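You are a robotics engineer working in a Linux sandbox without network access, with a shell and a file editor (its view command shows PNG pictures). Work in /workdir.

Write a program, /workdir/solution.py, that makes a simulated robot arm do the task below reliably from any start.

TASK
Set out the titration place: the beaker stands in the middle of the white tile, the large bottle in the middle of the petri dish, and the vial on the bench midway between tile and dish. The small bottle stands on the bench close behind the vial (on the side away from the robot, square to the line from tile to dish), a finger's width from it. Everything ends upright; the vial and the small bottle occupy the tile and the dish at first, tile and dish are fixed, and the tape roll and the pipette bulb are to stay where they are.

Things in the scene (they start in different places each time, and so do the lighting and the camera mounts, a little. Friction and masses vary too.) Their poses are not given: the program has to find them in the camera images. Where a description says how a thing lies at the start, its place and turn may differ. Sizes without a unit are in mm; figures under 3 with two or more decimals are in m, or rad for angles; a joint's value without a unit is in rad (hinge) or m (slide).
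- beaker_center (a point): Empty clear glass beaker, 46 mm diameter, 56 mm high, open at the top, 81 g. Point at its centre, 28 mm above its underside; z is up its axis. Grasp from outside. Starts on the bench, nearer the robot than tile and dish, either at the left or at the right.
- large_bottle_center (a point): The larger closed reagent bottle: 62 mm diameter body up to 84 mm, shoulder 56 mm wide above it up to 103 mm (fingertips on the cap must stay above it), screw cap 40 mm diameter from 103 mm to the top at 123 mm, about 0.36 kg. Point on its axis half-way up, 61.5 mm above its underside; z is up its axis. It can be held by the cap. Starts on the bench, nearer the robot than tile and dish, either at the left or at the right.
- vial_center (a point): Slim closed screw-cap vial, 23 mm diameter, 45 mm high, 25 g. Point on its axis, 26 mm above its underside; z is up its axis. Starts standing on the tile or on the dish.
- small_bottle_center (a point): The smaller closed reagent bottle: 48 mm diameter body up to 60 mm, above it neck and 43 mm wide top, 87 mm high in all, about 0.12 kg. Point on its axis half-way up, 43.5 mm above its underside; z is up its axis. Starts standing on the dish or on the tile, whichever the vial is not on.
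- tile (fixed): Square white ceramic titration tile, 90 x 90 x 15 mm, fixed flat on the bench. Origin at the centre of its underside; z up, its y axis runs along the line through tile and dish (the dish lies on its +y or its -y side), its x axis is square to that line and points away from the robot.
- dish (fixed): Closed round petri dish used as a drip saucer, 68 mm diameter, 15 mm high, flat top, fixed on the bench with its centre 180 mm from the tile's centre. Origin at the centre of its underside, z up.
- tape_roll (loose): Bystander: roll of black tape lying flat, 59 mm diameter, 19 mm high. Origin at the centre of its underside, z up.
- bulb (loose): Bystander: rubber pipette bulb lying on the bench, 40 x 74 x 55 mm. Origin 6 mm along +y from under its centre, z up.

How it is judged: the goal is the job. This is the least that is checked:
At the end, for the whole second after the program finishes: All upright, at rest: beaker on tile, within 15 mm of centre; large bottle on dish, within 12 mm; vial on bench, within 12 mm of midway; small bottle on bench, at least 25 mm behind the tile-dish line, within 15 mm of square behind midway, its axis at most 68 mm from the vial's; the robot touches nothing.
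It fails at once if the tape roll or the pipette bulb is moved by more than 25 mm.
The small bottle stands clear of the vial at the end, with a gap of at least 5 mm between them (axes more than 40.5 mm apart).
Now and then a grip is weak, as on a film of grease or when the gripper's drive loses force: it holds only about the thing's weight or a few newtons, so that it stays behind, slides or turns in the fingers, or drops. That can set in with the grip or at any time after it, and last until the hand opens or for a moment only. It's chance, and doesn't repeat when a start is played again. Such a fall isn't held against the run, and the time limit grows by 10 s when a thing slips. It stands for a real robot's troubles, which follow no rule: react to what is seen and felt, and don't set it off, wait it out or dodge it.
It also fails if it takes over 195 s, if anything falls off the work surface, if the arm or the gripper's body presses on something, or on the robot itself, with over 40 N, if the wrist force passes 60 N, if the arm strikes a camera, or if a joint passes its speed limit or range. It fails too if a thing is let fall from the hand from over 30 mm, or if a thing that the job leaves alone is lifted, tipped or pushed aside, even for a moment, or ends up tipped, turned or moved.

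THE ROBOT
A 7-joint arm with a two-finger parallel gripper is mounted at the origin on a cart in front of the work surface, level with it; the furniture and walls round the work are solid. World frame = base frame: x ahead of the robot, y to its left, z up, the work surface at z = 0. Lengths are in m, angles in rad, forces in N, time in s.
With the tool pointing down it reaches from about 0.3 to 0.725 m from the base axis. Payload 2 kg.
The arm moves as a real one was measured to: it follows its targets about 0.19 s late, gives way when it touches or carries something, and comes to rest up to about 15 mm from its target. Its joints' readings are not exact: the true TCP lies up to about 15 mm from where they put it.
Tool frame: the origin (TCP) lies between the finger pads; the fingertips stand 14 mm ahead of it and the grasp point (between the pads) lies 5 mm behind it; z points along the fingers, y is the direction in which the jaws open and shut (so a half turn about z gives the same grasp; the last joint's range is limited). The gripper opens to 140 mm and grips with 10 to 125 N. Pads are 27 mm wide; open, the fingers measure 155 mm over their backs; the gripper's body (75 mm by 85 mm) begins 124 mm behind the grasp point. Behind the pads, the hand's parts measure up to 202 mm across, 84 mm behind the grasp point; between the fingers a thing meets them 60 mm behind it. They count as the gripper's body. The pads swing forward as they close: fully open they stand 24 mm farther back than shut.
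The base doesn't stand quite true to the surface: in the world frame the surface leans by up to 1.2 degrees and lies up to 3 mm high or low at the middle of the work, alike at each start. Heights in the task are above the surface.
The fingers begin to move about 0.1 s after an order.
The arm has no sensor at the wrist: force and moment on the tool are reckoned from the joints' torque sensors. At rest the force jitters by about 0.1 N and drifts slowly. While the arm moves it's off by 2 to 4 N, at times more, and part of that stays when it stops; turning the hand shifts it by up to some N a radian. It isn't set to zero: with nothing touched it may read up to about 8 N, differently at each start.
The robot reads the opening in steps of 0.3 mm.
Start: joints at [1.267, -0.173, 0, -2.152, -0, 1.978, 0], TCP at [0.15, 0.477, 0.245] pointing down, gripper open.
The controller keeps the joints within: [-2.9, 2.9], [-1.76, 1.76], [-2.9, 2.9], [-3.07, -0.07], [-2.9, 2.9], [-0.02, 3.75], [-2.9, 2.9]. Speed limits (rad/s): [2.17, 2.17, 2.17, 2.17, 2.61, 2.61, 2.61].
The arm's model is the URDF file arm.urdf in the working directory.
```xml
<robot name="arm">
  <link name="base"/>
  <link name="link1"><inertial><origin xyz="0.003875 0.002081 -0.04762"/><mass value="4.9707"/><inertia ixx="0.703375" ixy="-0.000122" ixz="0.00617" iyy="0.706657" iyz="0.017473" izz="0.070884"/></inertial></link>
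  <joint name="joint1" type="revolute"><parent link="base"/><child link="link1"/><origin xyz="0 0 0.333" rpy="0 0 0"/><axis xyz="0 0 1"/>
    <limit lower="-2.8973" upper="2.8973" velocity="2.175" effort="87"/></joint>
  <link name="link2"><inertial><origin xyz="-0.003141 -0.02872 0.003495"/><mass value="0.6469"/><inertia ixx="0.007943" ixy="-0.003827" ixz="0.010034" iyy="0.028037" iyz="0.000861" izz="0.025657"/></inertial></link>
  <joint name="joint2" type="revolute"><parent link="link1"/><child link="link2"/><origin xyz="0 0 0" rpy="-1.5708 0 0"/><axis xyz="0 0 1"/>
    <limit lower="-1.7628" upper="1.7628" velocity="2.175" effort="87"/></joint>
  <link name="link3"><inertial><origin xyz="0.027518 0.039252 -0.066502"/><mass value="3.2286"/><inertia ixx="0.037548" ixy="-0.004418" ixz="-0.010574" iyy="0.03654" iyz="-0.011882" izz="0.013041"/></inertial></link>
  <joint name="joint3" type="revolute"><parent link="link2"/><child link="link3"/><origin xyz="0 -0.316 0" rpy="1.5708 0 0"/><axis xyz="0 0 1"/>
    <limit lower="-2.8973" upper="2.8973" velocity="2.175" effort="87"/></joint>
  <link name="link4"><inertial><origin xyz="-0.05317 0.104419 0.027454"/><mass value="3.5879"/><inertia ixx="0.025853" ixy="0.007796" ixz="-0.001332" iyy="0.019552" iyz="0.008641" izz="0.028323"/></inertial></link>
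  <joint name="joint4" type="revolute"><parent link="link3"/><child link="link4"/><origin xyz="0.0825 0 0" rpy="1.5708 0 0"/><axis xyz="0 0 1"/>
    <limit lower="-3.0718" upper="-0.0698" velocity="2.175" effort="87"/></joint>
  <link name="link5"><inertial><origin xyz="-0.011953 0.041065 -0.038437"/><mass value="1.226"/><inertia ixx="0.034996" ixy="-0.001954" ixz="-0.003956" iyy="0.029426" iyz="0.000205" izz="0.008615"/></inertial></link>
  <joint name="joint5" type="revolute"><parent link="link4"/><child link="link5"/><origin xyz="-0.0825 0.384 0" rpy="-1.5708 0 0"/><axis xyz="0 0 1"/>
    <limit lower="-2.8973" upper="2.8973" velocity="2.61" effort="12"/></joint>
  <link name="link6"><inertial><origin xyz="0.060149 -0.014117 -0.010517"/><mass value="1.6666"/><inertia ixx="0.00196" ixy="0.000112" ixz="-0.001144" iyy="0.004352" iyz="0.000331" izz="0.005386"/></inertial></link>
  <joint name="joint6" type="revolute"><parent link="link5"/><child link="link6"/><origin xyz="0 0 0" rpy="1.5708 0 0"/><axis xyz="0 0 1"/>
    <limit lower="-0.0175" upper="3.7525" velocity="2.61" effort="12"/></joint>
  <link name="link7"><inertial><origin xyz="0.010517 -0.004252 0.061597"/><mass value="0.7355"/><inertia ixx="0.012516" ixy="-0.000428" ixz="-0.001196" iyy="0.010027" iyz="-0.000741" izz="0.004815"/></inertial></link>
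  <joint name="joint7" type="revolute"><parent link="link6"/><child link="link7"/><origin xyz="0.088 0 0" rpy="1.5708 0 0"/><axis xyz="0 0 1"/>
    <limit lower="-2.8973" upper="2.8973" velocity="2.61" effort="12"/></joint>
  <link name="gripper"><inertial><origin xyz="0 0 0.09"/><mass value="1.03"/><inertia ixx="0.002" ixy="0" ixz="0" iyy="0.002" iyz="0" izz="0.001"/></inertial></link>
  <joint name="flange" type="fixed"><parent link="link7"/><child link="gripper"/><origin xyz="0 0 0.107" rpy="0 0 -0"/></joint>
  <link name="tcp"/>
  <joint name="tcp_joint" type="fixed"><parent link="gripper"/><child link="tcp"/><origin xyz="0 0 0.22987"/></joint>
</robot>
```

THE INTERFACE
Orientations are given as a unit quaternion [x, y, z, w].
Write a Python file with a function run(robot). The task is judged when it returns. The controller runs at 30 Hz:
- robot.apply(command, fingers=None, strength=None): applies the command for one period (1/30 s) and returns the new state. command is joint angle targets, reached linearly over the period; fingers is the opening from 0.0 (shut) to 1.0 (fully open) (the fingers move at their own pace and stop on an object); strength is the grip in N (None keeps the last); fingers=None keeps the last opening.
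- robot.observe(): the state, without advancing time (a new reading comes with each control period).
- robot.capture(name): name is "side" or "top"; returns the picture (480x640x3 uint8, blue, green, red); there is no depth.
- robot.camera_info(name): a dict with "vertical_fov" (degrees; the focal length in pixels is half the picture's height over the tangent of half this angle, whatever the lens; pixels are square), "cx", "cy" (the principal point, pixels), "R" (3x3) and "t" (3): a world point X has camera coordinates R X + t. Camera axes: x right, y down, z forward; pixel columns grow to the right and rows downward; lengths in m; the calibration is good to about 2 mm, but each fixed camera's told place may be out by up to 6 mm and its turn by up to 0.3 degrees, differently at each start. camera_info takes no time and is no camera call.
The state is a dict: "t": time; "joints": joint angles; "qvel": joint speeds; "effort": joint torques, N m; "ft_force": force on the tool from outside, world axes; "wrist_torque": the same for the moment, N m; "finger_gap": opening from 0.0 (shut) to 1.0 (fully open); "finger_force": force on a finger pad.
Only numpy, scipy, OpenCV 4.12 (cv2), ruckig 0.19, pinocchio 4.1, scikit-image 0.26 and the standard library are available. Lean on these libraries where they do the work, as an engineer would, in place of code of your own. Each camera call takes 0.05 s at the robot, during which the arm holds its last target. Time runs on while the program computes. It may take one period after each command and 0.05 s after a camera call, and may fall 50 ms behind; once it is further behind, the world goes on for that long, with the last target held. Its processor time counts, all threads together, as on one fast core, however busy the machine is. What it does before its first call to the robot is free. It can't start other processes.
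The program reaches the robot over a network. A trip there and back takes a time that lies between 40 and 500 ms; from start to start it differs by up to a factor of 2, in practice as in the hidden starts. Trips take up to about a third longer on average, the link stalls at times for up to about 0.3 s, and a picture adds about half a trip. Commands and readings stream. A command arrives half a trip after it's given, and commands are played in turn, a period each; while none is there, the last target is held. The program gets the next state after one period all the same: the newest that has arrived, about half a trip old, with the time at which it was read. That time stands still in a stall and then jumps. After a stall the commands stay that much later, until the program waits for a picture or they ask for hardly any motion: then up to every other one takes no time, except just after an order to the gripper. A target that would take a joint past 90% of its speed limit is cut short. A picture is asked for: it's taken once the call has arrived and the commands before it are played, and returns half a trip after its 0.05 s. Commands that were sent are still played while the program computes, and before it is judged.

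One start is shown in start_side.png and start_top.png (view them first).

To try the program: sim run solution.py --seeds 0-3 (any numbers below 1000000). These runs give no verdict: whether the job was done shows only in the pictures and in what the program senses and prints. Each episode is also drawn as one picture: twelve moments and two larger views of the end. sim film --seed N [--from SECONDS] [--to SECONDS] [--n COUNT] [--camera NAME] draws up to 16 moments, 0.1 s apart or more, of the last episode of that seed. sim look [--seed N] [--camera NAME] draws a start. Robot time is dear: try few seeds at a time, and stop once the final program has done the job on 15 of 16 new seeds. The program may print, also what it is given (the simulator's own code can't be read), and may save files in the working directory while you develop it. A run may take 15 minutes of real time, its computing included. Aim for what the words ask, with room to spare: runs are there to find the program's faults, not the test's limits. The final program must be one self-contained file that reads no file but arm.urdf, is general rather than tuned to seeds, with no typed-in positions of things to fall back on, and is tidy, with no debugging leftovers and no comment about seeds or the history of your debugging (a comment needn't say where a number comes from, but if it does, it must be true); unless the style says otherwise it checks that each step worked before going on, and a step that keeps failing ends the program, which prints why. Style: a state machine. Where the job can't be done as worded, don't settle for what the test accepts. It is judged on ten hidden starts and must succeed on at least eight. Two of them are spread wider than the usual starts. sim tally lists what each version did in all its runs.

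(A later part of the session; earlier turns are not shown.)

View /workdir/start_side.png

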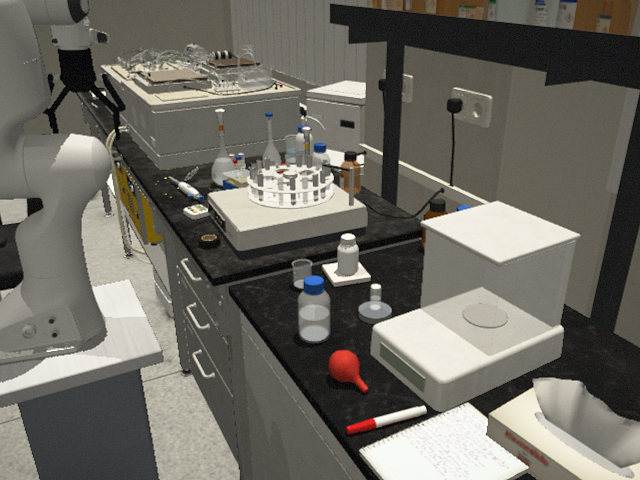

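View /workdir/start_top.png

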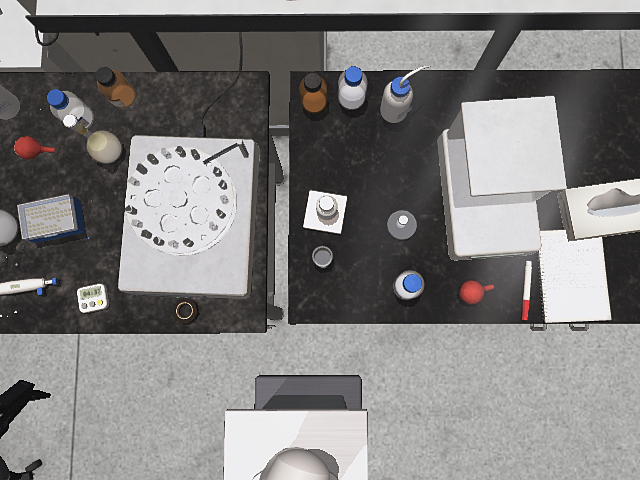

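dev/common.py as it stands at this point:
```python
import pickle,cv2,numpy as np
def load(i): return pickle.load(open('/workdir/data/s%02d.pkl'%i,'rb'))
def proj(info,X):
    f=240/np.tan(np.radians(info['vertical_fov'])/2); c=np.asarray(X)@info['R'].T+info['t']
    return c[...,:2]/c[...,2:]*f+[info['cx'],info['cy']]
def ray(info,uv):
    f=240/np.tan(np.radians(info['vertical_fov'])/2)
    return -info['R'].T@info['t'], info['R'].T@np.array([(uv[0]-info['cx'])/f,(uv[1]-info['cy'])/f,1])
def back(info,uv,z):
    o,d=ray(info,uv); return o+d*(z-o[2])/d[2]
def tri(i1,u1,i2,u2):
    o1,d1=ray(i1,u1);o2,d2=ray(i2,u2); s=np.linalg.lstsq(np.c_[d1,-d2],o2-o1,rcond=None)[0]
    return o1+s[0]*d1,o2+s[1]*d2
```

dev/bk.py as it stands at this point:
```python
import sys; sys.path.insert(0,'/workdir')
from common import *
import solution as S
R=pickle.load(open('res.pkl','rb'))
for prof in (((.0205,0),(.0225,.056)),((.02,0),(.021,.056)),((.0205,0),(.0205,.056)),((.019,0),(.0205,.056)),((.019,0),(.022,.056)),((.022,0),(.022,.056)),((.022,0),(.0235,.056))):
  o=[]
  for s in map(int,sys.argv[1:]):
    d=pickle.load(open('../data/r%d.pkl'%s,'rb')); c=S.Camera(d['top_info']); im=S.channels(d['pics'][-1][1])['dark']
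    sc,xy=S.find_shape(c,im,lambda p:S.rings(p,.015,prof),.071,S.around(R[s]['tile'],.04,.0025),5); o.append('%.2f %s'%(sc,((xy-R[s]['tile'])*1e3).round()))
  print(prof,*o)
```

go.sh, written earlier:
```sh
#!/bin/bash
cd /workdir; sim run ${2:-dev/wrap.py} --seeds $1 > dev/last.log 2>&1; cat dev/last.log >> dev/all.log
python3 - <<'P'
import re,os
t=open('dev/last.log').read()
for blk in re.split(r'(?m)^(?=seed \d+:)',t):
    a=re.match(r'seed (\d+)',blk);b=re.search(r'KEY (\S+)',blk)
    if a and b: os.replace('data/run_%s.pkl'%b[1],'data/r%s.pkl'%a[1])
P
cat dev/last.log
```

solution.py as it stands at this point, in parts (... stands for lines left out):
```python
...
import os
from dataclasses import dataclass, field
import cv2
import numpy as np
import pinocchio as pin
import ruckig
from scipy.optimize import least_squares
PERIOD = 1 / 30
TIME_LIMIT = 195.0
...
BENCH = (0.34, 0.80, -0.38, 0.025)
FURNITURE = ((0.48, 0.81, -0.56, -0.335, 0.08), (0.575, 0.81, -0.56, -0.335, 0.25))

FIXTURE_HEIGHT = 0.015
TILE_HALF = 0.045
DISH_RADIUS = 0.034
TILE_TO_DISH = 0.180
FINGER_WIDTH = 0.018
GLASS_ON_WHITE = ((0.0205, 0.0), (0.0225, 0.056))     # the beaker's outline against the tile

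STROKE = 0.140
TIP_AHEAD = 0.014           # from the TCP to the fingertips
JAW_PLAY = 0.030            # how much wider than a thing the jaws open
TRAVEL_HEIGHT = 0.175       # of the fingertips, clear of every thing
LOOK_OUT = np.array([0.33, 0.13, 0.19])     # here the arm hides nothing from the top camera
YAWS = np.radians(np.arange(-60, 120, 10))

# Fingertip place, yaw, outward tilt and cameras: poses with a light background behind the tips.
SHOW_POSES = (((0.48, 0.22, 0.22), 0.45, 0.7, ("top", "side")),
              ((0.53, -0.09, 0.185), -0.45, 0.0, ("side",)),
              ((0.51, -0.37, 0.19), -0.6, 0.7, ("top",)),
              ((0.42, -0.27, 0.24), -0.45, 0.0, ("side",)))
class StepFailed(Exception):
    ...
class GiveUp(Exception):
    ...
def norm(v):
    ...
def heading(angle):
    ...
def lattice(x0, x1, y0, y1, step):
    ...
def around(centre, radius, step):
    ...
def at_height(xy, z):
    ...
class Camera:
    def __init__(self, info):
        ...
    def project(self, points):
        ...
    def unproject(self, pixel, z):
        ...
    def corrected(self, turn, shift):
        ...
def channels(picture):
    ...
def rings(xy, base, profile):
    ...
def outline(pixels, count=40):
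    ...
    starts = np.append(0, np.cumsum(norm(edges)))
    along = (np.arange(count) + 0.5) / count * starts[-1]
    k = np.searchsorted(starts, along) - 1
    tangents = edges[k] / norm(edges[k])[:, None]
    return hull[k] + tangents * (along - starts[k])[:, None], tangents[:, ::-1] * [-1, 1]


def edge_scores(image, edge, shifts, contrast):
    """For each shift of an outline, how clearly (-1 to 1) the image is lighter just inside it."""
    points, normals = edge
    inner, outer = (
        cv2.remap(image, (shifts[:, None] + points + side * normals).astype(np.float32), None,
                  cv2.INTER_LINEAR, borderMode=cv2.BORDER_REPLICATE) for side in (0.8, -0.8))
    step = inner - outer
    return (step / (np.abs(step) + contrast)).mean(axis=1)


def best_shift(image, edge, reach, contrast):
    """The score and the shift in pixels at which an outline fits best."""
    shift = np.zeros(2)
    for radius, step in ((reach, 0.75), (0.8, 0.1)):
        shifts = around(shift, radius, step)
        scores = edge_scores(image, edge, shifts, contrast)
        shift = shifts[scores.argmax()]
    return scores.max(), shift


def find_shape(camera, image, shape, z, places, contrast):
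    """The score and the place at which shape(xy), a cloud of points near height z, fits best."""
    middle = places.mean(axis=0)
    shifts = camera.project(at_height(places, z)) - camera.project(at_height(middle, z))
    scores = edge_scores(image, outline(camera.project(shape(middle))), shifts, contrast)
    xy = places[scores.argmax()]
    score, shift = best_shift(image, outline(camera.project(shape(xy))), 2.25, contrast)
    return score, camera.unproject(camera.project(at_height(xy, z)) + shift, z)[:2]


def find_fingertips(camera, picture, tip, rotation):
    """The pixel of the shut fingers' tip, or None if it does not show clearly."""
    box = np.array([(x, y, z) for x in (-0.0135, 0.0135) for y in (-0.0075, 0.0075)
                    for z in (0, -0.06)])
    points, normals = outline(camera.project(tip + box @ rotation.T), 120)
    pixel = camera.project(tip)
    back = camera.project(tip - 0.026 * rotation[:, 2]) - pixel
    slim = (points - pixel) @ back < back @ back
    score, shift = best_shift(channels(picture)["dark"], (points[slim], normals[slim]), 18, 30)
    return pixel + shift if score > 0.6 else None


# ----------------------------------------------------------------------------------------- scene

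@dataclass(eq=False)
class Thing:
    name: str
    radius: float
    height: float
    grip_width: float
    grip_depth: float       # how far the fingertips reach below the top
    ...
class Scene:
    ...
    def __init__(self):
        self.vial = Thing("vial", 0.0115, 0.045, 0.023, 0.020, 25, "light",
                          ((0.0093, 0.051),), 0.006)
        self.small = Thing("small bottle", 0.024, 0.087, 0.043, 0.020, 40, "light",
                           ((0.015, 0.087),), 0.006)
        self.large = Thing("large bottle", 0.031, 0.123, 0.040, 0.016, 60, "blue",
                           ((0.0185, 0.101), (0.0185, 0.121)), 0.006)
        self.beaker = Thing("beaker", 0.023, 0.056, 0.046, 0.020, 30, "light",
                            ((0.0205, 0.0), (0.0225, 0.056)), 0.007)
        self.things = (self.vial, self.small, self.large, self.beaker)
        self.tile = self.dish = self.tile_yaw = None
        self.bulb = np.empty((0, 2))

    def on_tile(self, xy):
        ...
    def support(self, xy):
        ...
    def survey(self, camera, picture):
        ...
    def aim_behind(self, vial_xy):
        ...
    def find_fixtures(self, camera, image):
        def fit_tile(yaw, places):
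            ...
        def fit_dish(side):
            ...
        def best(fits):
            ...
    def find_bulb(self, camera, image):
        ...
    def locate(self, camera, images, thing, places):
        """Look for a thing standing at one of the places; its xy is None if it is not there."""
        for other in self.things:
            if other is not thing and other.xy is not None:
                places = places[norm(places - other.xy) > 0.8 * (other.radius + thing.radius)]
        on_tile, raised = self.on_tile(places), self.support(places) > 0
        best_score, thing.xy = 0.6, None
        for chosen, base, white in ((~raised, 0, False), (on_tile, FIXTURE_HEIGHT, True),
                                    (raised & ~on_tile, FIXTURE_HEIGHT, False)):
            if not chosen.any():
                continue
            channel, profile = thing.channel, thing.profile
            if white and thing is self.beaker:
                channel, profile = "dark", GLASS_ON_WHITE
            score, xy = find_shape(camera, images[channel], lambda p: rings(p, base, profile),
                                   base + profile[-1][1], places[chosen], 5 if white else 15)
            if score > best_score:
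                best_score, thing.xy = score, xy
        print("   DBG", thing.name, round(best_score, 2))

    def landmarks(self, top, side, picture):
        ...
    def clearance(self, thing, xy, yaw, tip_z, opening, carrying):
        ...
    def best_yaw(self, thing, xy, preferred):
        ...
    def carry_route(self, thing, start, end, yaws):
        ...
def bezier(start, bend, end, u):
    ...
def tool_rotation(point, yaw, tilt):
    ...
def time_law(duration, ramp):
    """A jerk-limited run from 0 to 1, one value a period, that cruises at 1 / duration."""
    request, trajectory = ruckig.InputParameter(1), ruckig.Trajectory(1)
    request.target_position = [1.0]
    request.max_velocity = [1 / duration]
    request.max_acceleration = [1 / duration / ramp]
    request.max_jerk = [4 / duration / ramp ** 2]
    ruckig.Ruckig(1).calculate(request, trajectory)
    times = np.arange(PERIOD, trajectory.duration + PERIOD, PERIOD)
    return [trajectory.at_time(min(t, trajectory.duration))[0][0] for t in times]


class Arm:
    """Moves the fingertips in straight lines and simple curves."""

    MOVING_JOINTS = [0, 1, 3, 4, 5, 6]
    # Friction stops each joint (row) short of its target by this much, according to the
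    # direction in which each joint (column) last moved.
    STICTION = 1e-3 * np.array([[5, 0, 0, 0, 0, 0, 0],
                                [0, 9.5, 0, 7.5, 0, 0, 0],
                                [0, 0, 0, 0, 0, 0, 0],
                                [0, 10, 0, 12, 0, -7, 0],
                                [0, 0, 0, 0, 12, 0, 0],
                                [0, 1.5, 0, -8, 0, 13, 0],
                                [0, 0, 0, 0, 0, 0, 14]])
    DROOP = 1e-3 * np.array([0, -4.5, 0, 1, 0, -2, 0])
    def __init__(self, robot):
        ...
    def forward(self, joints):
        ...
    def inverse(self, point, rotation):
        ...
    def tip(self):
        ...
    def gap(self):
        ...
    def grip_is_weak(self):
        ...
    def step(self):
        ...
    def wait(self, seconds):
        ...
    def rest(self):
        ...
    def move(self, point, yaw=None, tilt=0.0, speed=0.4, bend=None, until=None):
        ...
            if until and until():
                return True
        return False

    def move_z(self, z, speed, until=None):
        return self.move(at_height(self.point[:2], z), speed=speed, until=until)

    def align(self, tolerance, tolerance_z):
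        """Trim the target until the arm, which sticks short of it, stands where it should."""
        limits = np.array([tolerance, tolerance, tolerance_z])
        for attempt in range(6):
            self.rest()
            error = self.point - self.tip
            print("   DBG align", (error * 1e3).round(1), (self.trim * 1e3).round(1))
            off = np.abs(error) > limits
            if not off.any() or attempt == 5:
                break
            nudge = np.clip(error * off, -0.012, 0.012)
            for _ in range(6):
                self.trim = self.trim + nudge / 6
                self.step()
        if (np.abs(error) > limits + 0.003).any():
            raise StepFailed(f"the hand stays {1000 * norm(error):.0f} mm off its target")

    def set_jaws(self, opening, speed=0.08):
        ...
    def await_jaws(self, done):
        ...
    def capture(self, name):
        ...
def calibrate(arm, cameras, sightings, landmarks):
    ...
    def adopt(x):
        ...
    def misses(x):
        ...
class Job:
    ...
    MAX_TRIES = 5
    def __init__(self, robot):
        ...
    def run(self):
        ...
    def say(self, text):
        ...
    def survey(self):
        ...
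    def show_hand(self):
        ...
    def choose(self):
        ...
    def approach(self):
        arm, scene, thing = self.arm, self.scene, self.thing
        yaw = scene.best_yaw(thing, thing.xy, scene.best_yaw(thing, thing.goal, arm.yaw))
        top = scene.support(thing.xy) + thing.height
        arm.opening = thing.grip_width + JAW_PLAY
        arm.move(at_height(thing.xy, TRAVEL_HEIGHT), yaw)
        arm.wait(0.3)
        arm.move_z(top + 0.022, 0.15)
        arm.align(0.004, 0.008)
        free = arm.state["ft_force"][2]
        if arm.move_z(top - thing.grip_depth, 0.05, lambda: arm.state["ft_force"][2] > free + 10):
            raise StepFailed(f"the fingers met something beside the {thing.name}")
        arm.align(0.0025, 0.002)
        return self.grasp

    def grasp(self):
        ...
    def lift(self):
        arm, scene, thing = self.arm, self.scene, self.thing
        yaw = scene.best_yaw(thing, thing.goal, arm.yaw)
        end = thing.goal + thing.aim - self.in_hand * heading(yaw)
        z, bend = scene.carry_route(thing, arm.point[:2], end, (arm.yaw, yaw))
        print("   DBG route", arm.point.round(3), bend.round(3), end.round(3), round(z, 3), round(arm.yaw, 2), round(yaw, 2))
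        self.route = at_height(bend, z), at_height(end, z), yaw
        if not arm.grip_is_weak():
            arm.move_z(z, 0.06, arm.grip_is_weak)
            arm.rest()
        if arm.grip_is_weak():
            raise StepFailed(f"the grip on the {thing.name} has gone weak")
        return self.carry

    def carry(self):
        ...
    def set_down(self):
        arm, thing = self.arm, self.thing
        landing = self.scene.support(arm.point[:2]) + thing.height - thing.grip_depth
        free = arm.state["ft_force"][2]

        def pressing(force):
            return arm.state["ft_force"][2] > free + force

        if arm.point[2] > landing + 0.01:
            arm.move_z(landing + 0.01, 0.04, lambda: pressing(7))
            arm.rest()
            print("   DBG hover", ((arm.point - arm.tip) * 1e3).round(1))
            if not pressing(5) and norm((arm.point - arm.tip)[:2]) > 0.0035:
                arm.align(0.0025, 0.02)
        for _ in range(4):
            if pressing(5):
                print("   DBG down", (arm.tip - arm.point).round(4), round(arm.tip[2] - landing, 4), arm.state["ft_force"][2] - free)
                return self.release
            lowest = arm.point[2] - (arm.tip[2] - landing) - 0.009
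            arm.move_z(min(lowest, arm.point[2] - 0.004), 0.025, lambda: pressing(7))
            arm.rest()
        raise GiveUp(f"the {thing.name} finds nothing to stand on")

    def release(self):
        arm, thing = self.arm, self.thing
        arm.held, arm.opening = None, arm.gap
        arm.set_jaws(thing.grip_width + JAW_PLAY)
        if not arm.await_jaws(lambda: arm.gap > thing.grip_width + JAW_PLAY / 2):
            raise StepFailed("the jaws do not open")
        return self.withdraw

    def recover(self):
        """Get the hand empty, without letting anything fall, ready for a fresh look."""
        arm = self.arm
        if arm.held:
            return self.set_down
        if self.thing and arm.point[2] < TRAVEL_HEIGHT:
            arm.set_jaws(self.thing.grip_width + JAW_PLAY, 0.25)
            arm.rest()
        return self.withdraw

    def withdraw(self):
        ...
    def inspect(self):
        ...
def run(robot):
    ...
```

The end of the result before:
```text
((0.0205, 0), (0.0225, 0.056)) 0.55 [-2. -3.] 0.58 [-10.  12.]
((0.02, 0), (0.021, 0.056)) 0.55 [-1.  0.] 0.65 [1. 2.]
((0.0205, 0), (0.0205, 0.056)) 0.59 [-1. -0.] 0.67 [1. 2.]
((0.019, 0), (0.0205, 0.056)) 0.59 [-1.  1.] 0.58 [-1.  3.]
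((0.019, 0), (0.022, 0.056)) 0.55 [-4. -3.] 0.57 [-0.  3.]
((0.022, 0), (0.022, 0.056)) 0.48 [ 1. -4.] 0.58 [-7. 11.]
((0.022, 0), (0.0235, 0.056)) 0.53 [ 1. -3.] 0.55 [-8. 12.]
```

```bash
cd /workdir; sed -i 's/^GLASS_ON_WHITE = ((0.0205, 0.0), (0.0225, 0.056))/GLASS_ON_WHITE = ((0.0205, 0.0), (0.0205, 0.056))/; s/best_score, thing.xy = 0.6, None/best_score, thing.xy = 0.6 - 0.15 * (thing is self.beaker), None/' solution.py; dev/go.sh 2-7 | grep -vE "DBG (vial|small|large|beaker|trip|route|[0-9.]+ (choose|withdraw|inspect|release|lift|grasp|survey))"
```

```text
seed 2: ran (117.3 s, 1.99 s of it while the program computed)
  peaks (forces smoothed over 0.04 s; joint_speed as a share of its limit): {'wrist_N': 8.11, 'joint_speed': 0.58}
  printed:
       DBG 1.2 show_hand
       DBG cal [0.1 0.2 0.3 0.1 0.1 0.9 1.2] [ 0.7  0.2  1.  -0.9  1.2 -1.4  0.   0.5 -0.2  0.3 -0.8 -0.3  0.3  1.
     -0.3 -0.4 -0.  -0.7 -1.   0.7]
    [ 15.0 s] calibrated on 5 sightings of the fingertips
       DBG 15.0 approach
       DBG align [-1.1 -5.1  0.8] [0. 0. 0.]
       DBG align [-0.6  3.3  0.8] [ 0.  -5.1  0. ]
       DBG align [-0.6  3.5 -0.8] [ 0.  -5.1  0. ]
       DBG align [-1.   0.7 -0.8] [ 0.  -1.6  0. ]
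       DBG grip vial 0.02079 24.785292746193974 [-0.17451585 -1.95576153 -1.43213402]
       DBG 26.6 carry
       DBG align [2.1 2.7 3.1] [ 0.  -1.6  0. ]
       DBG 28.4 set_down
       DBG hover [ 0.3  3.2 -0.4]
       DBG down [ 0.0012 -0.0038  0.0101] 0.0007 5.44181014913994
    [ 36.3 s] from their places: vial 4.4 mm, small bottle 106.2 mm, large bottle 173.4 mm, beaker 214.9 mm
       DBG err [ 2.4 -3.6]
       DBG 36.3 approach
       DBG align [0.3 1.7 2.6] [ 0. -0.  0.]
       DBG align [ 0.6  1.6 -0.4] [ 0. -0.  0.]
       DBG grip small bottle 0.035640000000000005 22.483742336080468 [-3.60997799 -0.70820886  1.0693921 ]
    [ 44.0 s] lift: the small bottle slipped out of the fingers
       DBG 44.0 recover
    [ 48.3 s] from their places: vial 4.4 mm, small bottle 105.1 mm, large bottle 173.3 mm, beaker 214.9 mm
       DBG err [-73.6 -75. ]
       DBG 48.3 approach
       DBG align [0.2 1.5 2.7] [ 0. -0.  0.]
       DBG align [ 0.4  1.6 -0.9] [ 0. -0.  0.]
       DBG grip small bottle 0.035640000000000005 38.88380995420448 [-0.99827547  0.51323661 -3.70848938]
       DBG 56.4 carry
       DBG align [-0.3 -5.2  4.8] [ 0. -0.  0.]
       DBG align [1.8 2.5 4.8] [ 0.  -5.2  0. ]
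       DBG 60.0 set_down
       DBG hover [-0.1  3.2  2.1]
       DBG down [ 0.0005 -0.0033  0.0089] 0.0021 6.879222499482407
    [ 67.6 s] from their places: vial 4.4 mm, small bottle 3.7 mm, large bottle 173.4 mm, beaker 214.9 mm
       DBG err [ 1.4 -3.4]
       DBG 67.6 approach
       DBG align [0.5 1.5 0.9] [ 0. -0.  0.]
       DBG align [ 0.1  1.7 -0.6] [ 0. -0.  0.]
       DBG grip large bottle 0.03498 59.45934819155809 [-1.63819301  1.16717034  5.83951802]
    [ 74.8 s] lift: the large bottle slipped out of the fingers
       DBG 74.8 recover
    [ 78.4 s] from their places: vial 4.4 mm, small bottle 3.7 mm, large bottle 175.7 mm, beaker 214.9 mm
       DBG err [-101.1  143.7]
       DBG 78.4 approach
       DBG align [0.4 1.5 0.7] [ 0. -0.  0.]
       DBG align [ 0.2  1.7 -0.7] [ 0. -0.  0.]
       DBG grip large bottle 0.03498 59.120431834599 [-1.34919925 -1.0725239  -2.01246272]
       DBG 86.0 carry
       DBG align [-0.2 -2.1  5.9] [ 0. -0.  0.]
       DBG 89.6 set_down
       DBG hover [ 1.3 -2.7  6.8]
       DBG down [-0.0013  0.0027  0.0051] 0.0029 10.13750749174256
    [ 96.3 s] from their places: vial 4.4 mm, small bottle 3.7 mm, large bottle 3.8 mm, beaker 214.9 mm
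       DBG err [-1.5  3.4]
       DBG 96.3 approach
       DBG align [1.4 0.7 1.3] [ 0. -0.  0.]
       DBG align [ 0.8  1.2 -1. ] [ 0. -0.  0.]
       DBG grip beaker 0.04323 30.412941998438328 [-0.40135391 -0.64124592 -1.71346038]
       DBG 104.7 carry
       DBG align [-3.1 -3.5 -0.2] [ 0. -0.  0.]
       DBG align [0.4 0.6 2.1] [-3.1 -3.5  0. ]
       DBG 108.5 set_down
       DBG hover [2.9 0.5 0.5]
       DBG down [-0.0009 -0.0007  0.0118] 0.0032 5.24092775062423
    [115.5 s] from their places: vial 4.4 mm, small bottle 3.7 mm, large bottle 3.7 mm, beaker 1.6 mm
       DBG err [-1.5 -0.6]
    [115.5 s] done: everything stands in its place
    KEY -0.059589
seed 3: ran (88.57 s, 1.61 s of it while the program computed)
  peaks (forces smoothed over 0.04 s; joint_speed as a share of its limit): {'wrist_N': 10.16, 'joint_speed': 0.65}
  printed:
       DBG 0.7 show_hand
       DBG cal [0.2 0.4 0.1 0.3 0.3 0.5 1. ] [ 0.8  0.3  0.7 -0.7  1.1 -2.1  0.   0.1  0.8 -0.6 -0.1  0.9 -0.4 -0.6
      0.7 -0.3 -0.6 -0.   0.2  0.6]
    [ 12.2 s] calibrated on 5 sightings of the fingertips
       DBG 12.2 approach
       DBG align [-0.8 -4.7  1.2] [0. 0. 0.]
       DBG align [-0.6  3.5  1.1] [ 0.  -4.7  0. ]
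       DBG align [-0.6  3.7 -0.5] [ 0.  -4.7  0. ]
       DBG align [-1.1  0.3 -0.6] [ 0. -1.  0.]
       DBG grip vial 0.02079 24.571461403963895 [ 1.3971964  -5.13264703  2.36224599]
       DBG 21.4 carry
       DBG align [-0.2  5.2 -1.3] [ 0. -1.  0.]
       DBG align [-2.6 -4.4 -1.5] [0.  4.2 0. ]
       DBG align [-1.3  0.9 -1.5] [ 0.  -0.2  0. ]
       DBG 24.9 set_down
       DBG hover [-0.5  0.7 -0.4]
       DBG down [ 0.0026 -0.0014  0.0201] 0.0008 8.837872683707275
    [ 33.2 s] from their places: vial 5.0 mm, small bottle 107.5 mm, large bottle 238.2 mm, beaker 190.5 mm
       DBG err [ 4.8 -1.4]
       DBG 33.2 approach
       DBG align [-0.6  3.1  2.5] [ 0. -0.  0.]
       DBG align [ 0.4  2.8 -0.3] [ 0. -0.  0.]
       DBG align [-1.  -0.8 -0.2] [0.  2.8 0. ]
       DBG grip small bottle 0.03663 39.115271679038415 [-0.0091099  -0.02570696  2.78061439]
       DBG 42.3 carry
       DBG align [-1.8 -6.4  2.2] [0.  2.8 0. ]
       DBG align [0.6 4.2 2.5] [ 0.  -3.6  0. ]
       DBG align [-0.7 -1.5  2.5] [0.  0.6 0. ]
       DBG 46.5 set_down
       DBG hover [-0.4 -1.5  1.5]
       DBG down [0.0007 0.0018 0.0084] 0.0008 7.123947995011219
    [ 53.5 s] from their places: vial 5.0 mm, small bottle 3.6 mm, large bottle 238.2 mm, beaker 190.5 mm
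       DBG err [2.8 2.2]
       DBG 53.5 approach
       DBG align [1.2 1.3 1.2] [0. 0. 0.]
       DBG align [ 1.1  1.4 -0.4] [0. 0. 0.]
       DBG grip large bottle 0.03465 59.29867280559847 [ 1.71983293 -0.78341479  2.38961575]
       DBG 60.8 carry
       DBG align [ 1.  -5.1  7.7] [0. 0. 0.]
       DBG align [2.2 2.7 7.2] [ 0.  -5.1  0. ]
       DBG 64.6 set_down
       DBG hover [1.  3.1 5.5]
       DBG down [-0.0011 -0.0031  0.0076] 0.0042 9.03656563022291
    [ 70.7 s] from their places: vial 5.0 mm, small bottle 3.6 mm, large bottle 2.8 mm, beaker 190.5 mm
       DBG err [ 0.  -2.8]
       DBG 70.7 approach
       DBG align [0.5 2.  1.4] [ 0. -0.  0.]
       DBG align [ 0.2  2.2 -1. ] [ 0. -0.  0.]
       DBG grip beaker 0.04323 29.738209375500446 [0.03676733 0.30903032 3.41568477]
       DBG 78.2 carry
       DBG align [-1.6 -2.3  0.2] [ 0. -0.  0.]
       DBG 80.6 set_down
       DBG hover [-0.9 -2.3  1. ]
       DBG down [0.0019 0.0023 0.0113] 0.0035 7.374052920112415
    [ 87.0 s] from their places: vial 5.0 mm, small bottle 3.6 mm, large bottle 2.8 mm, beaker 2.7 mm
       DBG err [1.7 2.1]
    [ 87.0 s] done: everything stands in its place
    KEY -0.069151
seed 4: ran (30.77 s, 1.07 s of it while the program computed)
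  peaks (forces smoothed over 0.04 s; joint_speed as a share of its limit): {'wrist_N': 2.07, 'joint_speed': 0.58}
  printed:
       DBG 1.2 show_hand
       DBG cal [0.1 0.3 0.3 0.3 1.3 0.4 0.8] [ 0.5  0.8  0.7 -1.7  1.2 -1.   0.  -0.7 -0.3  0.7  0.8 -0.5  0.6  0.5
     -0.4 -0.6 -0.2 -0.3 -0.4 -0.1]
    [ 14.6 s] calibrated on 4 sightings of the fingertips
       DBG 14.6 approach
       DBG align [-3.3 -4.6  2.2] [0. 0. 0.]
       DBG align [-1.3  1.4  2.1] [ 0.  -4.6  0. ]
       DBG align [-2.1  1.9 -0.7] [ 0.  -4.6  0. ]
       DBG grip vial 0.02079 24.44977786890604 [-4.71702914  2.18071752  2.96095035]
    [ 23.9 s] lift: the grip on the vial has gone weak
       DBG 23.9 recover
       DBG 23.9 set_down
    [ 29.1 s] giving up: the vial finds nothing to stand on
    KEY -0.067443
seed 5: ran (104.37 s, 1.51 s of it while the program computed)
  peaks (forces smoothed over 0.04 s; joint_speed as a share of its limit): {'wrist_N': 5.62, 'joint_speed': 0.62}
  printed:
       DBG 1.3 show_hand
       DBG cal [0.1 0.1 0.3 0.1 0.2 1.  1.  0.7] [ 0.6  0.4  0.8 -1.3  0.9 -1.5  0.  -0.2 -0.   0.1 -0.1  0.   0.9  1.4
     -0.6 -0.5  0.5 -0.2 -1.1  0.3]
    [ 15.4 s] calibrated on 5 sightings of the fingertips
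       DBG 15.4 approach
       DBG align [-2.3 -6.5  2.1] [0. 0. 0.]
       DBG align [-1.6  7.2  2.1] [ 0.  -6.5  0. ]
       DBG align [-2.3 -4.1  2.1] [0.  0.8 0. ]
       DBG align [-2.   1.2  2.1] [ 0.  -3.4  0. ]
       DBG align [-1.6  1.3 -0.8] [ 0.  -3.4  0. ]
       DBG grip vial 0.02079 24.554696472769137 [ 1.56852519 -3.91458869 -0.76207701]
       DBG 27.8 carry
       DBG align [-0.9  6.7  0.9] [ 0.  -3.4  0. ]
       DBG align [-1.1 -7.2  1.4] [0.  3.4 0. ]
       DBG align [1.1 4.  1.3] [ 0.  -3.8  0. ]
       DBG align [ 0.2 -0.6  1.3] [0.  0.2 0. ]
       DBG 32.8 set_down
       DBG hover [-1.  -0.3 -0.4]
       DBG down [ 0.0024 -0.      0.0103] 0.0008 6.33664393862799
    [ 40.8 s] from their places: vial 2.6 mm, small bottle 106.8 mm, large bottle 328.0 mm, beaker 246.6 mm
       DBG err [ 2.6 -0.3]
       DBG 40.8 approach
       DBG align [-1.   2.9  2.8] [0. 0. 0.]
       DBG align [-0.4  2.8 -0.6] [0. 0. 0.]
       DBG align [-1.9 -1.9 -0.3] [0.  2.8 0. ]
       DBG grip small bottle 0.03597 38.858122852107044 [ 0.29924522 -4.43311259  0.97664686]
       DBG 50.1 carry
       DBG align [-2.7 -6.7  2.9] [0.  2.8 0. ]
       DBG align [-0.7  4.1  2.7] [ 0.  -3.8  0. ]
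       DBG align [-1.7 -1.1  2.7] [0.  0.3 0. ]
       DBG 54.7 set_down
       DBG hover [-0.9 -1.2  1.4]
       DBG down [0.0013 0.0013 0.0089] 0.0013 5.9443616001738695
    [ 62.7 s] from their places: vial 2.6 mm, small bottle 2.5 mm, large bottle 328.3 mm, beaker 246.6 mm
       DBG err [2.3 1.1]
       DBG 62.7 approach
       DBG align [0.1 1.4 1. ] [0. 0. 0.]
       DBG align [ 0.3  1.5 -0.7] [0. 0. 0.]
       DBG grip large bottle 0.03498 59.35391209352929 [ 0.09938312 -2.29632812  1.80303071]
       DBG 70.9 carry
       DBG align [ 0.1 -2.9  5. ] [0. 0. 0.]
       DBG 75.9 set_down
       DBG hover [ 0.4 -2.9  5.8]
       DBG down [0.0002 0.0033 0.0065] 0.0033 8.402007097222214
    [ 82.6 s] from their places: vial 2.6 mm, small bottle 2.5 mm, large bottle 4.7 mm, beaker 246.6 mm
       DBG err [0.2 4.7]
       DBG 82.6 approach
       DBG align [-0.3  2.5  0.8] [0. 0. 0.]
       DBG align [-0.8  2.6 -1.3] [0. 0. 0.]
       DBG align [-1.2 -1.  -1.3] [0.  2.6 0. ]
       DBG grip beaker 0.04323 30.167551843551337 [ 1.52429442 -3.58635149 -0.4661832 ]
       DBG 91.8 carry
       DBG align [-1.3 -1.7 -0. ] [0.  2.6 0. ]
       DBG 94.9 set_down
       DBG hover [-0.7 -1.9  0.9]
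       DBG down [0.002  0.0014 0.0117] 0.0036 7.363264163471672
    [102.6 s] from their places: vial 2.6 mm, small bottle 2.5 mm, large bottle 4.7 mm, beaker 1.5 mm
       DBG err [1.5 0.4]
    [102.6 s] done: everything stands in its place
    KEY -0.068179
seed 6: ran (96.9 s, 1.72 s of it while the program computed)
  peaks (forces smoothed over 0.04 s; joint_speed as a share of its limit): {'wrist_N': 6.09, 'joint_speed': 0.57}
  printed:
       DBG 0.8 show_hand
       DBG cal [0.3 0.4 0.2 0.1 0.  1.  0.4 0.9] [ 0.8  0.1  1.  -1.   1.  -1.8  0.   0.1  0.5 -0.7  0.   0.5 -0.1  0.8
      0.8  0.  -0.6 -0.8 -0.8  0.8]
    [ 12.8 s] calibrated on 5 sightings of the fingertips
       DBG 12.8 approach
       DBG align [-3.1 -4.   2.1] [0. 0. 0.]
       DBG align [-1.2  1.   2. ] [ 0. -4.  0.]
       DBG align [-2.1  1.5 -0.8] [ 0. -4.  0.]
       DBG grip vial 0.02079 24.464699157446148 [-1.33072632 -6.02613386  2.54894177]
       DBG 21.4 carry
       DBG align [-0.7 -1.6  2.2] [ 0. -4.  0.]
       DBG 23.0 set_down
       DBG hover [-2.  -1.2 -0.4]
       DBG down [0.0035 0.0008 0.0102] 0.0008 6.259358196141824
    [ 30.2 s] from their places: vial 4.6 mm, small bottle 112.9 mm, large bottle 166.5 mm, beaker 175.0 mm
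       DBG err [4.4 1.3]
       DBG 30.2 approach
       DBG align [-0.6  2.8  2.5] [ 0. -0.  0.]
       DBG align [-0.4  2.9 -0.5] [ 0. -0.  0.]
       DBG align [-1.  -2.  -0.5] [0.  2.9 0. ]
       DBG grip small bottle 0.035640000000000005 38.83869050184592 [-0.98821631 -5.99552122 -0.08407936]
       DBG 38.2 carry
       DBG align [-0.9 -0.8  0.7] [0.  2.9 0. ]
       DBG 40.5 set_down
       DBG hover [ 0.4 -1.   1.7]
       DBG down [-0.0001  0.0008  0.0089] 0.0017 7.535014262953342
    [ 47.5 s] from their places: vial 4.6 mm, small bottle 1.8 mm, large bottle 166.5 mm, beaker 175.0 mm
       DBG err [1.8 0.2]
       DBG 47.5 approach
       DBG align [0.5 2.  0.6] [0. 0. 0.]
       DBG align [ 0.3  2.3 -1. ] [0. 0. 0.]
       DBG grip large bottle 0.03465 59.18388669630076 [-2.36183013 -4.08827106  2.56939473]
       DBG 54.9 carry
       DBG align [-0.7 -2.4  6.8] [0. 0. 0.]
       DBG 57.2 set_down
       DBG hover [-0.1 -2.8  5.8]
       DBG down [0.0002 0.0028 0.0072] 0.004 10.2094014115327
    [ 63.3 s] from their places: vial 4.6 mm, small bottle 1.8 mm, large bottle 6.1 mm, beaker 175.0 mm
       DBG err [-0.6  6.1]
       DBG 63.3 approach
       DBG align [0.3 3.3 0.3] [0. 0. 0.]
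       DBG align [ 0.2  3.5 -0.4] [0. 0. 0.]
       DBG align [-1.3 -2.5  0.5] [0.  3.5 0. ]
       DBG grip large bottle 0.03498 59.014495849878585 [-2.14412751 -4.75835033  2.51976885]
       DBG 71.3 carry
       DBG align [ 1.8 -4.6  6.6] [0.  3.5 0. ]
       DBG align [0.7 0.6 6. ] [ 0.  -1.2  0. ]
       DBG 73.2 set_down
       DBG hover [1.5 0.2 7.5]
       DBG down [-0.0009 -0.0007  0.0016] 0.0001 6.013003034453963
    [ 79.1 s] from their places: vial 4.6 mm, small bottle 1.8 mm, large bottle 1.9 mm, beaker 175.0 mm
       DBG err [-1.3 -1.4]
       DBG 79.1 approach
       DBG align [0.7 1.9 1. ] [ 0. -0.  0.]
       DBG align [ 0.2  2.1 -1.2] [ 0. -0.  0.]
       DBG grip beaker 0.04323 30.693112989974907 [-0.133025   -6.01729248  2.21799492]
       DBG 86.5 carry
       DBG align [-2.7 -0.4  0.2] [ 0. -0.  0.]
       DBG 88.8 set_down
       DBG hover [-0.6 -0.6  0.8]
       DBG down [0.0022 0.0005 0.0119] 0.0037 8.455682397995508
    [ 95.2 s] from their places: vial 4.6 mm, small bottle 1.8 mm, large bottle 1.9 mm, beaker 2.6 mm
       DBG err [2.2 1.4]
    [ 95.2 s] done: everything stands in its place
    KEY -0.097209
seed 7: ran (95.71 s, 1.53 s of it while the program computed)
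  peaks (forces smoothed over 0.04 s; joint_speed as a share of its limit): {'wrist_N': 11.48, 'joint_speed': 0.59}
  printed:
       DBG 1.1 show_hand
       DBG cal [0.1 0.2 0.  0.2 0.9 0.3 0.8] [ 1.   0.4  0.9 -1.1  0.5 -1.3  0.   0.1  0.3 -0.3 -0.1  0.3  0.2  0.5
     -0.9 -0.2  0.9 -0.7 -0.6  0.2]
    [ 14.4 s] calibrated on 4 sightings of the fingertips
       DBG 14.4 approach
       DBG align [-2.8 -3.9  1.3] [0. 0. 0.]
       DBG align [-2.3 -4.  -0.7] [0. 0. 0.]
       DBG align [-0.9  0.4 -0.7] [ 0. -4.  0.]
       DBG grip vial 0.02079 24.496896677101176 [ 2.1486782  -0.67133827  0.4174342 ]
       DBG 24.3 carry
       DBG align [-1.5 -1.8  1.7] [ 0. -4.  0.]
       DBG 26.0 set_down
       DBG hover [-2.  -1.5 -0.4]
       DBG down [0.0048 0.0008 0.0198] 0.0006 9.454418543781419
    [ 35.3 s] from their places: vial 5.8 mm, small bottle 106.6 mm, large bottle 186.3 mm, beaker 159.3 mm
       DBG err [5.7 0.9]
       DBG 35.3 approach
       DBG align [-1.5  3.3  2.1] [ 0. -0.  0.]
       DBG align [-1.   3.3 -0.6] [ 0. -0.  0.]
       DBG align [-1.7 -2.4 -0.6] [0.  3.3 0. ]
       DBG grip small bottle 0.0363 38.85175227898799 [-0.38275295 -3.93395093  1.20743154]
       DBG 44.0 carry
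       DBG align [-1.6 -0.8  1.5] [0.  3.3 0. ]
       DBG 46.3 set_down
       DBG hover [ 0.1 -1.1  1.7]
       DBG down [0.0001 0.0011 0.0089] 0.0016 7.0697860255608695
    [ 54.0 s] from their places: vial 5.8 mm, small bottle 1.8 mm, large bottle 186.3 mm, beaker 159.3 mm
       DBG err [1.5 1. ]
       DBG 54.0 approach
       DBG align [0.5 1.3 0.9] [0. 0. 0.]
       DBG align [ 0.5  1.5 -0.6] [0. 0. 0.]
       DBG grip large bottle 0.03498 59.318618166289525 [ 0.16555342 -3.44825633  1.05813172]
       DBG 61.8 carry
       DBG align [-1.3 -4.   4.6] [0. 0. 0.]
       DBG align [-0.6  1.2  3.9] [ 0. -4.  0.]
       DBG 65.4 set_down
       DBG hover [-0.3  1.1  5.2]
       DBG down [ 0.0014 -0.0015  0.007 ] 0.0032 7.600314944576079
    [ 72.0 s] from their places: vial 5.8 mm, small bottle 1.8 mm, large bottle 2.0 mm, beaker 159.3 mm
       DBG err [1.8 0.8]
       DBG 72.0 approach
       DBG align [0.5 2.7 0.9] [ 0. -0.  0.]
       DBG align [ 0.4  2.7 -0.9] [ 0. -0.  0.]
       DBG align [-0.7 -1.3 -0.8] [0.  2.7 0. ]
       DBG grip beaker 0.04323 30.354496264485533 [-0.39499846 -3.22604655  1.6873535 ]
       DBG 81.0 carry
       DBG align [-2.  -6.5  0. ] [0.  2.7 0. ]
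       DBG align [-1.6  4.7 -0.7] [ 0.  -3.8  0. ]
       DBG align [-2.  -1.4 -0.6] [0.  0.9 0. ]
       DBG 85.6 set_down
       DBG hover [-0.5 -1.5  0.8]
       DBG down [0.0036 0.0013 0.0219] 0.0022 10.98944437320725
    [ 94.0 s] from their places: vial 5.8 mm, small bottle 1.8 mm, large bottle 2.0 mm, beaker 4.6 mm
       DBG err [3.9 2.4]
    [ 94.0 s] done: everything stands in its place
    KEY -0.091498
seed 2 drawn, picture: /workdir/pics/film_38_2.png
seed 3 drawn, picture: /workdir/pics/film_38_3.png
seed 4 drawn, picture: /workdir/pics/film_38_4.png
seed 5 drawn, picture: /workdir/pics/film_38_5.png
seed 6 drawn, picture: /workdir/pics/film_38_6.png
seed 7 drawn, picture: /workdir/pics/film_38_7.png
6 run
```

```bash
cd /workdir/dev; python3 - <<'E'
from common import *
R=pickle.load(open('res.pkl','rb'));L=[]
for s in (0,1,2,3,5,6,7):
    d=pickle.load(open('../data/r%d.pkl'%s,'rb')); c=proj(d['top_info'],np.r_[R[s]['tile'],.03]).round()
    L.append(cv2.resize(cv2.getRectSubPix(d['pics'][-1][1],(56,56),tuple(c)),None,fx=8,fy=8,interpolation=cv2.INTER_NEAREST))
L.append(L[0]*0)
cv2.imwrite('z.png',np.vstack([np.hstack(L[:4]),np.hstack(L[4:])]))
E
python3 bk.py 0 1 2 3 5 6 7
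```

View /workdir/dev/z.png

```text
((0.0205, 0), (0.0225, 0.056)) 0.55 [-2. -3.] 0.58 [-10.  12.] 0.52 [-2. -2.] 0.74 [1. 3.] 0.64 [1. 2.] 0.67 [1. 0.] 0.77 [-4.  4.]
((0.02, 0), (0.021, 0.056)) 0.55 [-1.  0.] 0.65 [1. 2.] 0.63 [-2. -1.] 0.75 [1. 3.] 0.78 [1. 1.] 0.81 [2. 1.] 0.79 [4. 2.]
((0.0205, 0), (0.0205, 0.056)) 0.59 [-1. -0.] 0.67 [1. 2.] 0.66 [-1. -1.] 0.75 [2. 2.] 0.80 [1. 1.] 0.83 [2. 1.] 0.83 [4. 2.]
((0.019, 0), (0.0205, 0.056)) 0.59 [-1.  1.] 0.58 [-1.  3.] 0.64 [-3. -1.] 0.70 [0. 4.] 0.76 [-0.  1.] 0.76 [2. 0.] 0.74 [3. 2.]
((0.019, 0), (0.022, 0.056)) 0.55 [-4. -3.] 0.57 [-0.  3.] 0.59 [-3. -2.] 0.74 [-0.  3.] 0.71 [0. 2.] 0.76 [-1.  0.] 0.67 [3. 4.]
((0.022, 0), (0.022, 0.056)) 0.48 [ 1. -4.] 0.58 [-7. 11.] 0.46 [-1. -1.] 0.73 [2. 3.] 0.58 [2. 1.] 0.63 [2. 1.] 0.68 [-0.  4.]
((0.022, 0), (0.0235, 0.056)) 0.53 [ 1. -3.] 0.55 [-8. 12.] 0.49 [ 2. -4.] 0.53 [-6.  2.] 0.47 [-1.  5.] 0.57 [-6.  0.] 0.76 [-0.  4.]
```

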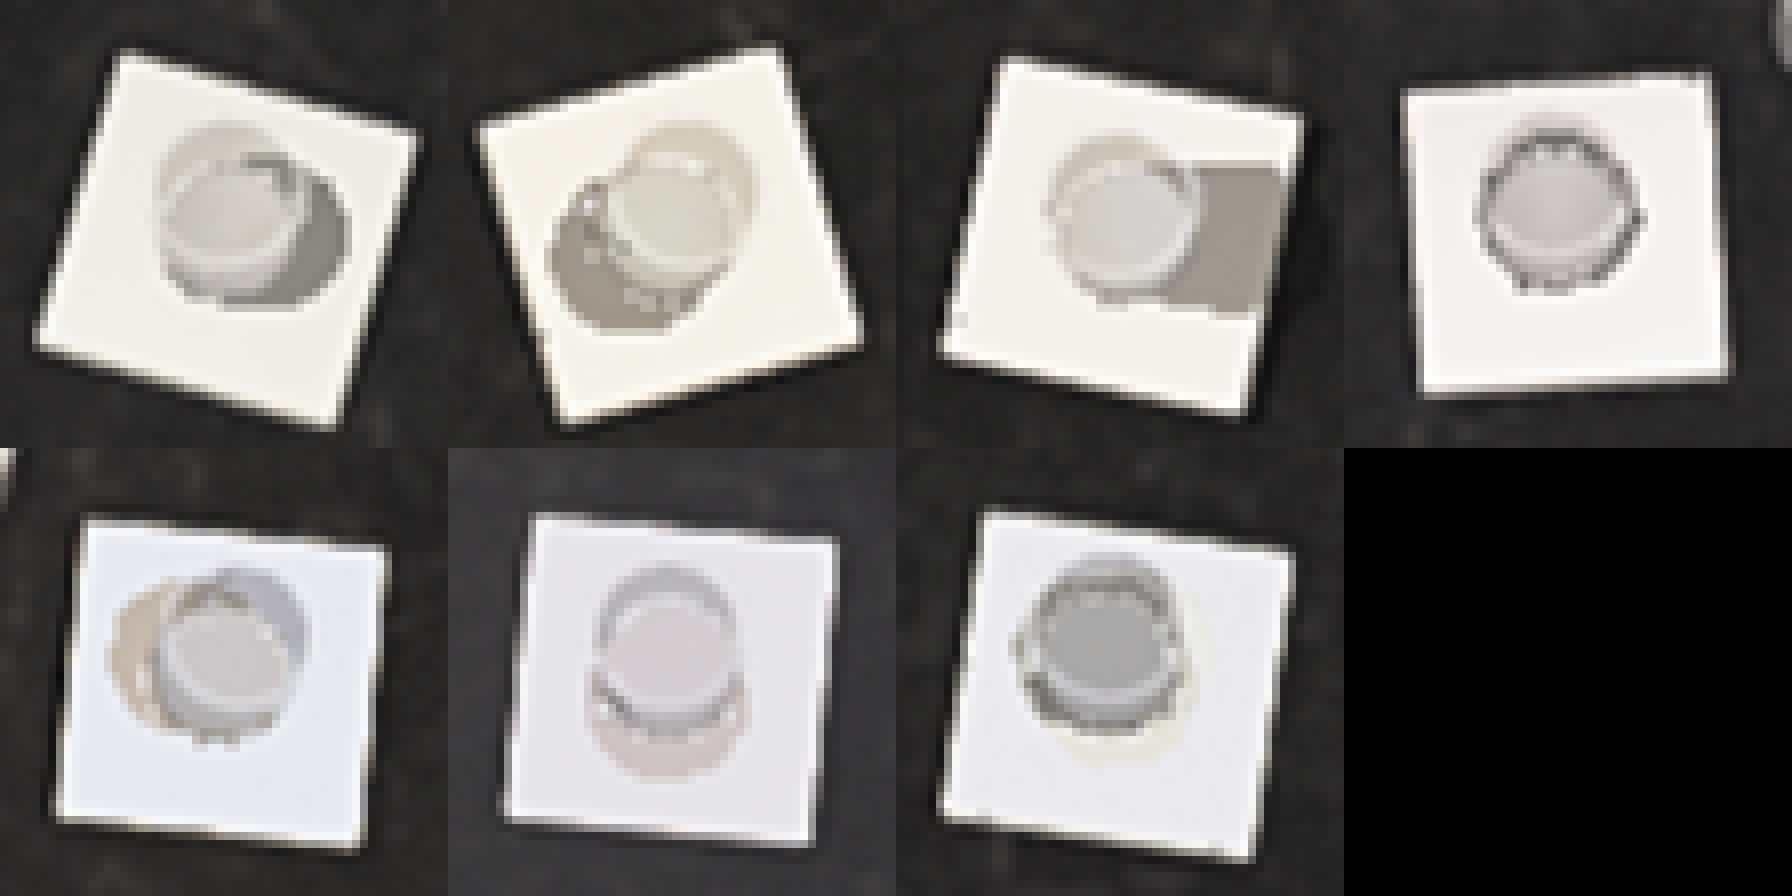

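```bash
cd /workdir; python3 - <<'E'
s=open('solution.py').read()
def rep(a,b):
    global s
    assert s.count(a)==1,(a,s.count(a)); s=s.replace(a,b)
rep("1e-3 * np.array([[5, 0,","1e-3 * np.array([[2.5, 0,")
rep("np.clip(error * off,","np.clip(0.85 * error * off,")
rep("best_score, thing.xy = 0.6 - 0.15 * (thing is self.beaker), None","best_score, thing.xy = 0.62, None")
rep('''def edge_scores(image, edge, shifts, contrast):
    """For each shift of an outline, how clearly (-1 to 1) the image is lighter just inside it."""
''','''def edge_scores(image, edge, shifts, contrast, signed=True):
    """For each shift of an outline, how clearly (up to 1) the image is lighter just inside it.

    A step of `contrast` grey levels scores a half. If not signed, darker counts as well.
    """
''')
rep("    step = inner - outer\n","    step = inner - outer if signed else np.abs(inner - outer)\n")
rep("def best_shift(image, edge, reach, contrast):","def best_shift(image, edge, reach, contrast, signed=True):")
rep("edge_scores(image, edge, shifts, contrast)\n","edge_scores(image, edge, shifts, contrast, signed)\n")
rep("z, places, contrast):","z, places, contrast, signed=True):")
rep("shape(middle))), shifts, contrast)","shape(middle))), shifts, contrast, signed)")
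rep("2.25, contrast)","2.25, contrast, signed)")
rep('''            channel, profile = thing.channel, thing.profile
            if white and thing is self.beaker:
                channel, profile = "dark", GLASS_ON_WHITE
            score, xy = find_shape(camera, images[channel], lambda p: rings(p, base, profile),
                                   base + profile[-1][1], places[chosen], 5 if white else 15)
''','''            # On the tile, glass is darker than the white but lighter than its own shadow.
            glass = white and thing is self.beaker
            profile = GLASS_ON_WHITE if glass else thing.profile
            score, xy = find_shape(
                camera, images[thing.channel], lambda p: rings(p, base, profile),
                base + profile[-1][1], places[chosen], 5 if white else 15, signed=not glass)
''')
a=s.index("        free = arm.state[\"ft_force\"][2]\n\n        def pressing"); b=s.index("    def release(self)")
s=s[:a]+'''        if arm.point[2] > landing + 0.012 and not arm.lower(landing + 0.01):
            print("   DBG hover", ((arm.point - arm.tip) * 1e3).round(1))
            if norm((arm.point - arm.tip)[:2]) > 0.003:
                arm.align(0.0025, 0.02)
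        arm.point, arm.trim = arm.point + [0, 0, arm.trim[2]], arm.trim * [1, 1, 0]
        for _ in range(3):
            if arm.lower(landing - 0.004) or arm.tip[2] < landing + 0.002:
                print("   DBG down", (arm.tip - arm.point).round(4), round(arm.tip[2] - landing, 4))
                if arm.tip[2] < landing + 0.027:
                    return self.release
        raise GiveUp(f"the {thing.name} cannot be set down")

'''+s[b:]
rep('''    def align(self''','''    def lower(self, z):
        """Go down gently and come to rest; returns whether something holds the hand up."""
        free = self.state["ft_force"][2]
        self.move_z(z, 0.04, lambda: self.state["ft_force"][2] > free + 9)
        self.rest()
        return self.tip[2] > self.point[2] + 0.005

    def align(self''')
rep('''        if not arm.grip_is_weak():
''','''        if not arm.grip_is_weak():
            arm.trim = arm.trim + [0, 0, SAG_PER_KG * thing.mass]
''')
rep("    height: float\n","    height: float\n    mass: float\n")
rep("0.0115, 0.045,","0.0115, 0.045, 0.025,");rep("0.024, 0.087,","0.024, 0.087, 0.12,");rep("0.031, 0.123,","0.031, 0.123, 0.36,");rep('"beaker", 0.023, 0.056,','"beaker", 0.023, 0.056, 0.081,')
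rep("LOOK_OUT =","SAG_PER_KG = 0.015\nLOOK_OUT =")
rep('''        if arm.held:
            return self.set_down
''','''        if arm.held:
            return self.set_down
''')
open('solution.py','w').write(s)
E
cd dev; cat > bk.py <<'E'
import sys; sys.path.insert(0,'/workdir')
from common import *
import solution as S
R=pickle.load(open('res.pkl','rb'))
for prof in (((.0205,0),(.0205,.056)),((.0205,0),(.0215,.056)),((.02,0),(.021,.056)),((.021,0),(.021,.056))):
  o=[]
  for s in map(int,sys.argv[1:]):
    d=pickle.load(open('../data/r%d.pkl'%s,'rb')); c=S.Camera(d['top_info']); im=S.channels(d['pics'][-1][1])['dark']
    P=S.around(R[s]['tile'],.045,.0025); f=lambda P,im=im:S.find_shape(c,im,lambda p:S.rings(p,.015,prof),.071,P,5,False)
    sc,xy=f(P); o.append('%.2f/%.2f/%.2f %s'%(sc,f(P[S.norm(P-xy)>.011])[0],f(P,S.channels(d['pics'][-2][1])['dark'])[0],((xy-R[s]['tile'])*1e3).round()))
  print(prof,*o)
E
python3 bk.py 0 1 2 3 5 6 7
```

```text
((0.0205, 0), (0.0205, 0.056)) 0.85/0.71/0.85 [1. 1.] 0.83/0.84/0.83 [-1.  1.] 0.84/0.73/0.51 [-1. -1.] 0.91/0.76/0.52 [2. 3.] 0.88/0.73/0.52 [1. 0.] 0.87/0.80/0.51 [2. 0.] 0.90/0.78/0.51 [5. 2.]
((0.0205, 0), (0.0215, 0.056)) 0.82/0.72/0.82 [-1. -0.] 0.84/0.80/0.84 [-9. 12.] 0.84/0.71/0.52 [-1. -1.] 0.89/0.75/0.51 [1. 3.] 0.85/0.71/0.52 [1. 2.] 0.83/0.82/0.51 [-9.  0.] 0.85/0.76/0.50 [5. 1.]
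((0.02, 0), (0.021, 0.056)) 0.85/0.72/0.85 [-0.  0.] 0.84/0.82/0.84 [-10.  13.] 0.86/0.71/0.52 [-1. -1.] 0.91/0.69/0.51 [1. 3.] 0.88/0.72/0.52 [0. 0.] 0.86/0.79/0.51 [2. 0.] 0.87/0.77/0.51 [4. 4.]
((0.021, 0), (0.021, 0.056)) 0.81/0.73/0.81 [ 0. -0.] 0.84/0.82/0.83 [-9. 11.] 0.82/0.71/0.51 [-0. -1.] 0.89/0.76/0.52 [2. 3.] 0.85/0.70/0.51 [1. 1.] 0.84/0.83/0.51 [2. 1.] 0.87/0.76/0.51 [4. 3.]
```

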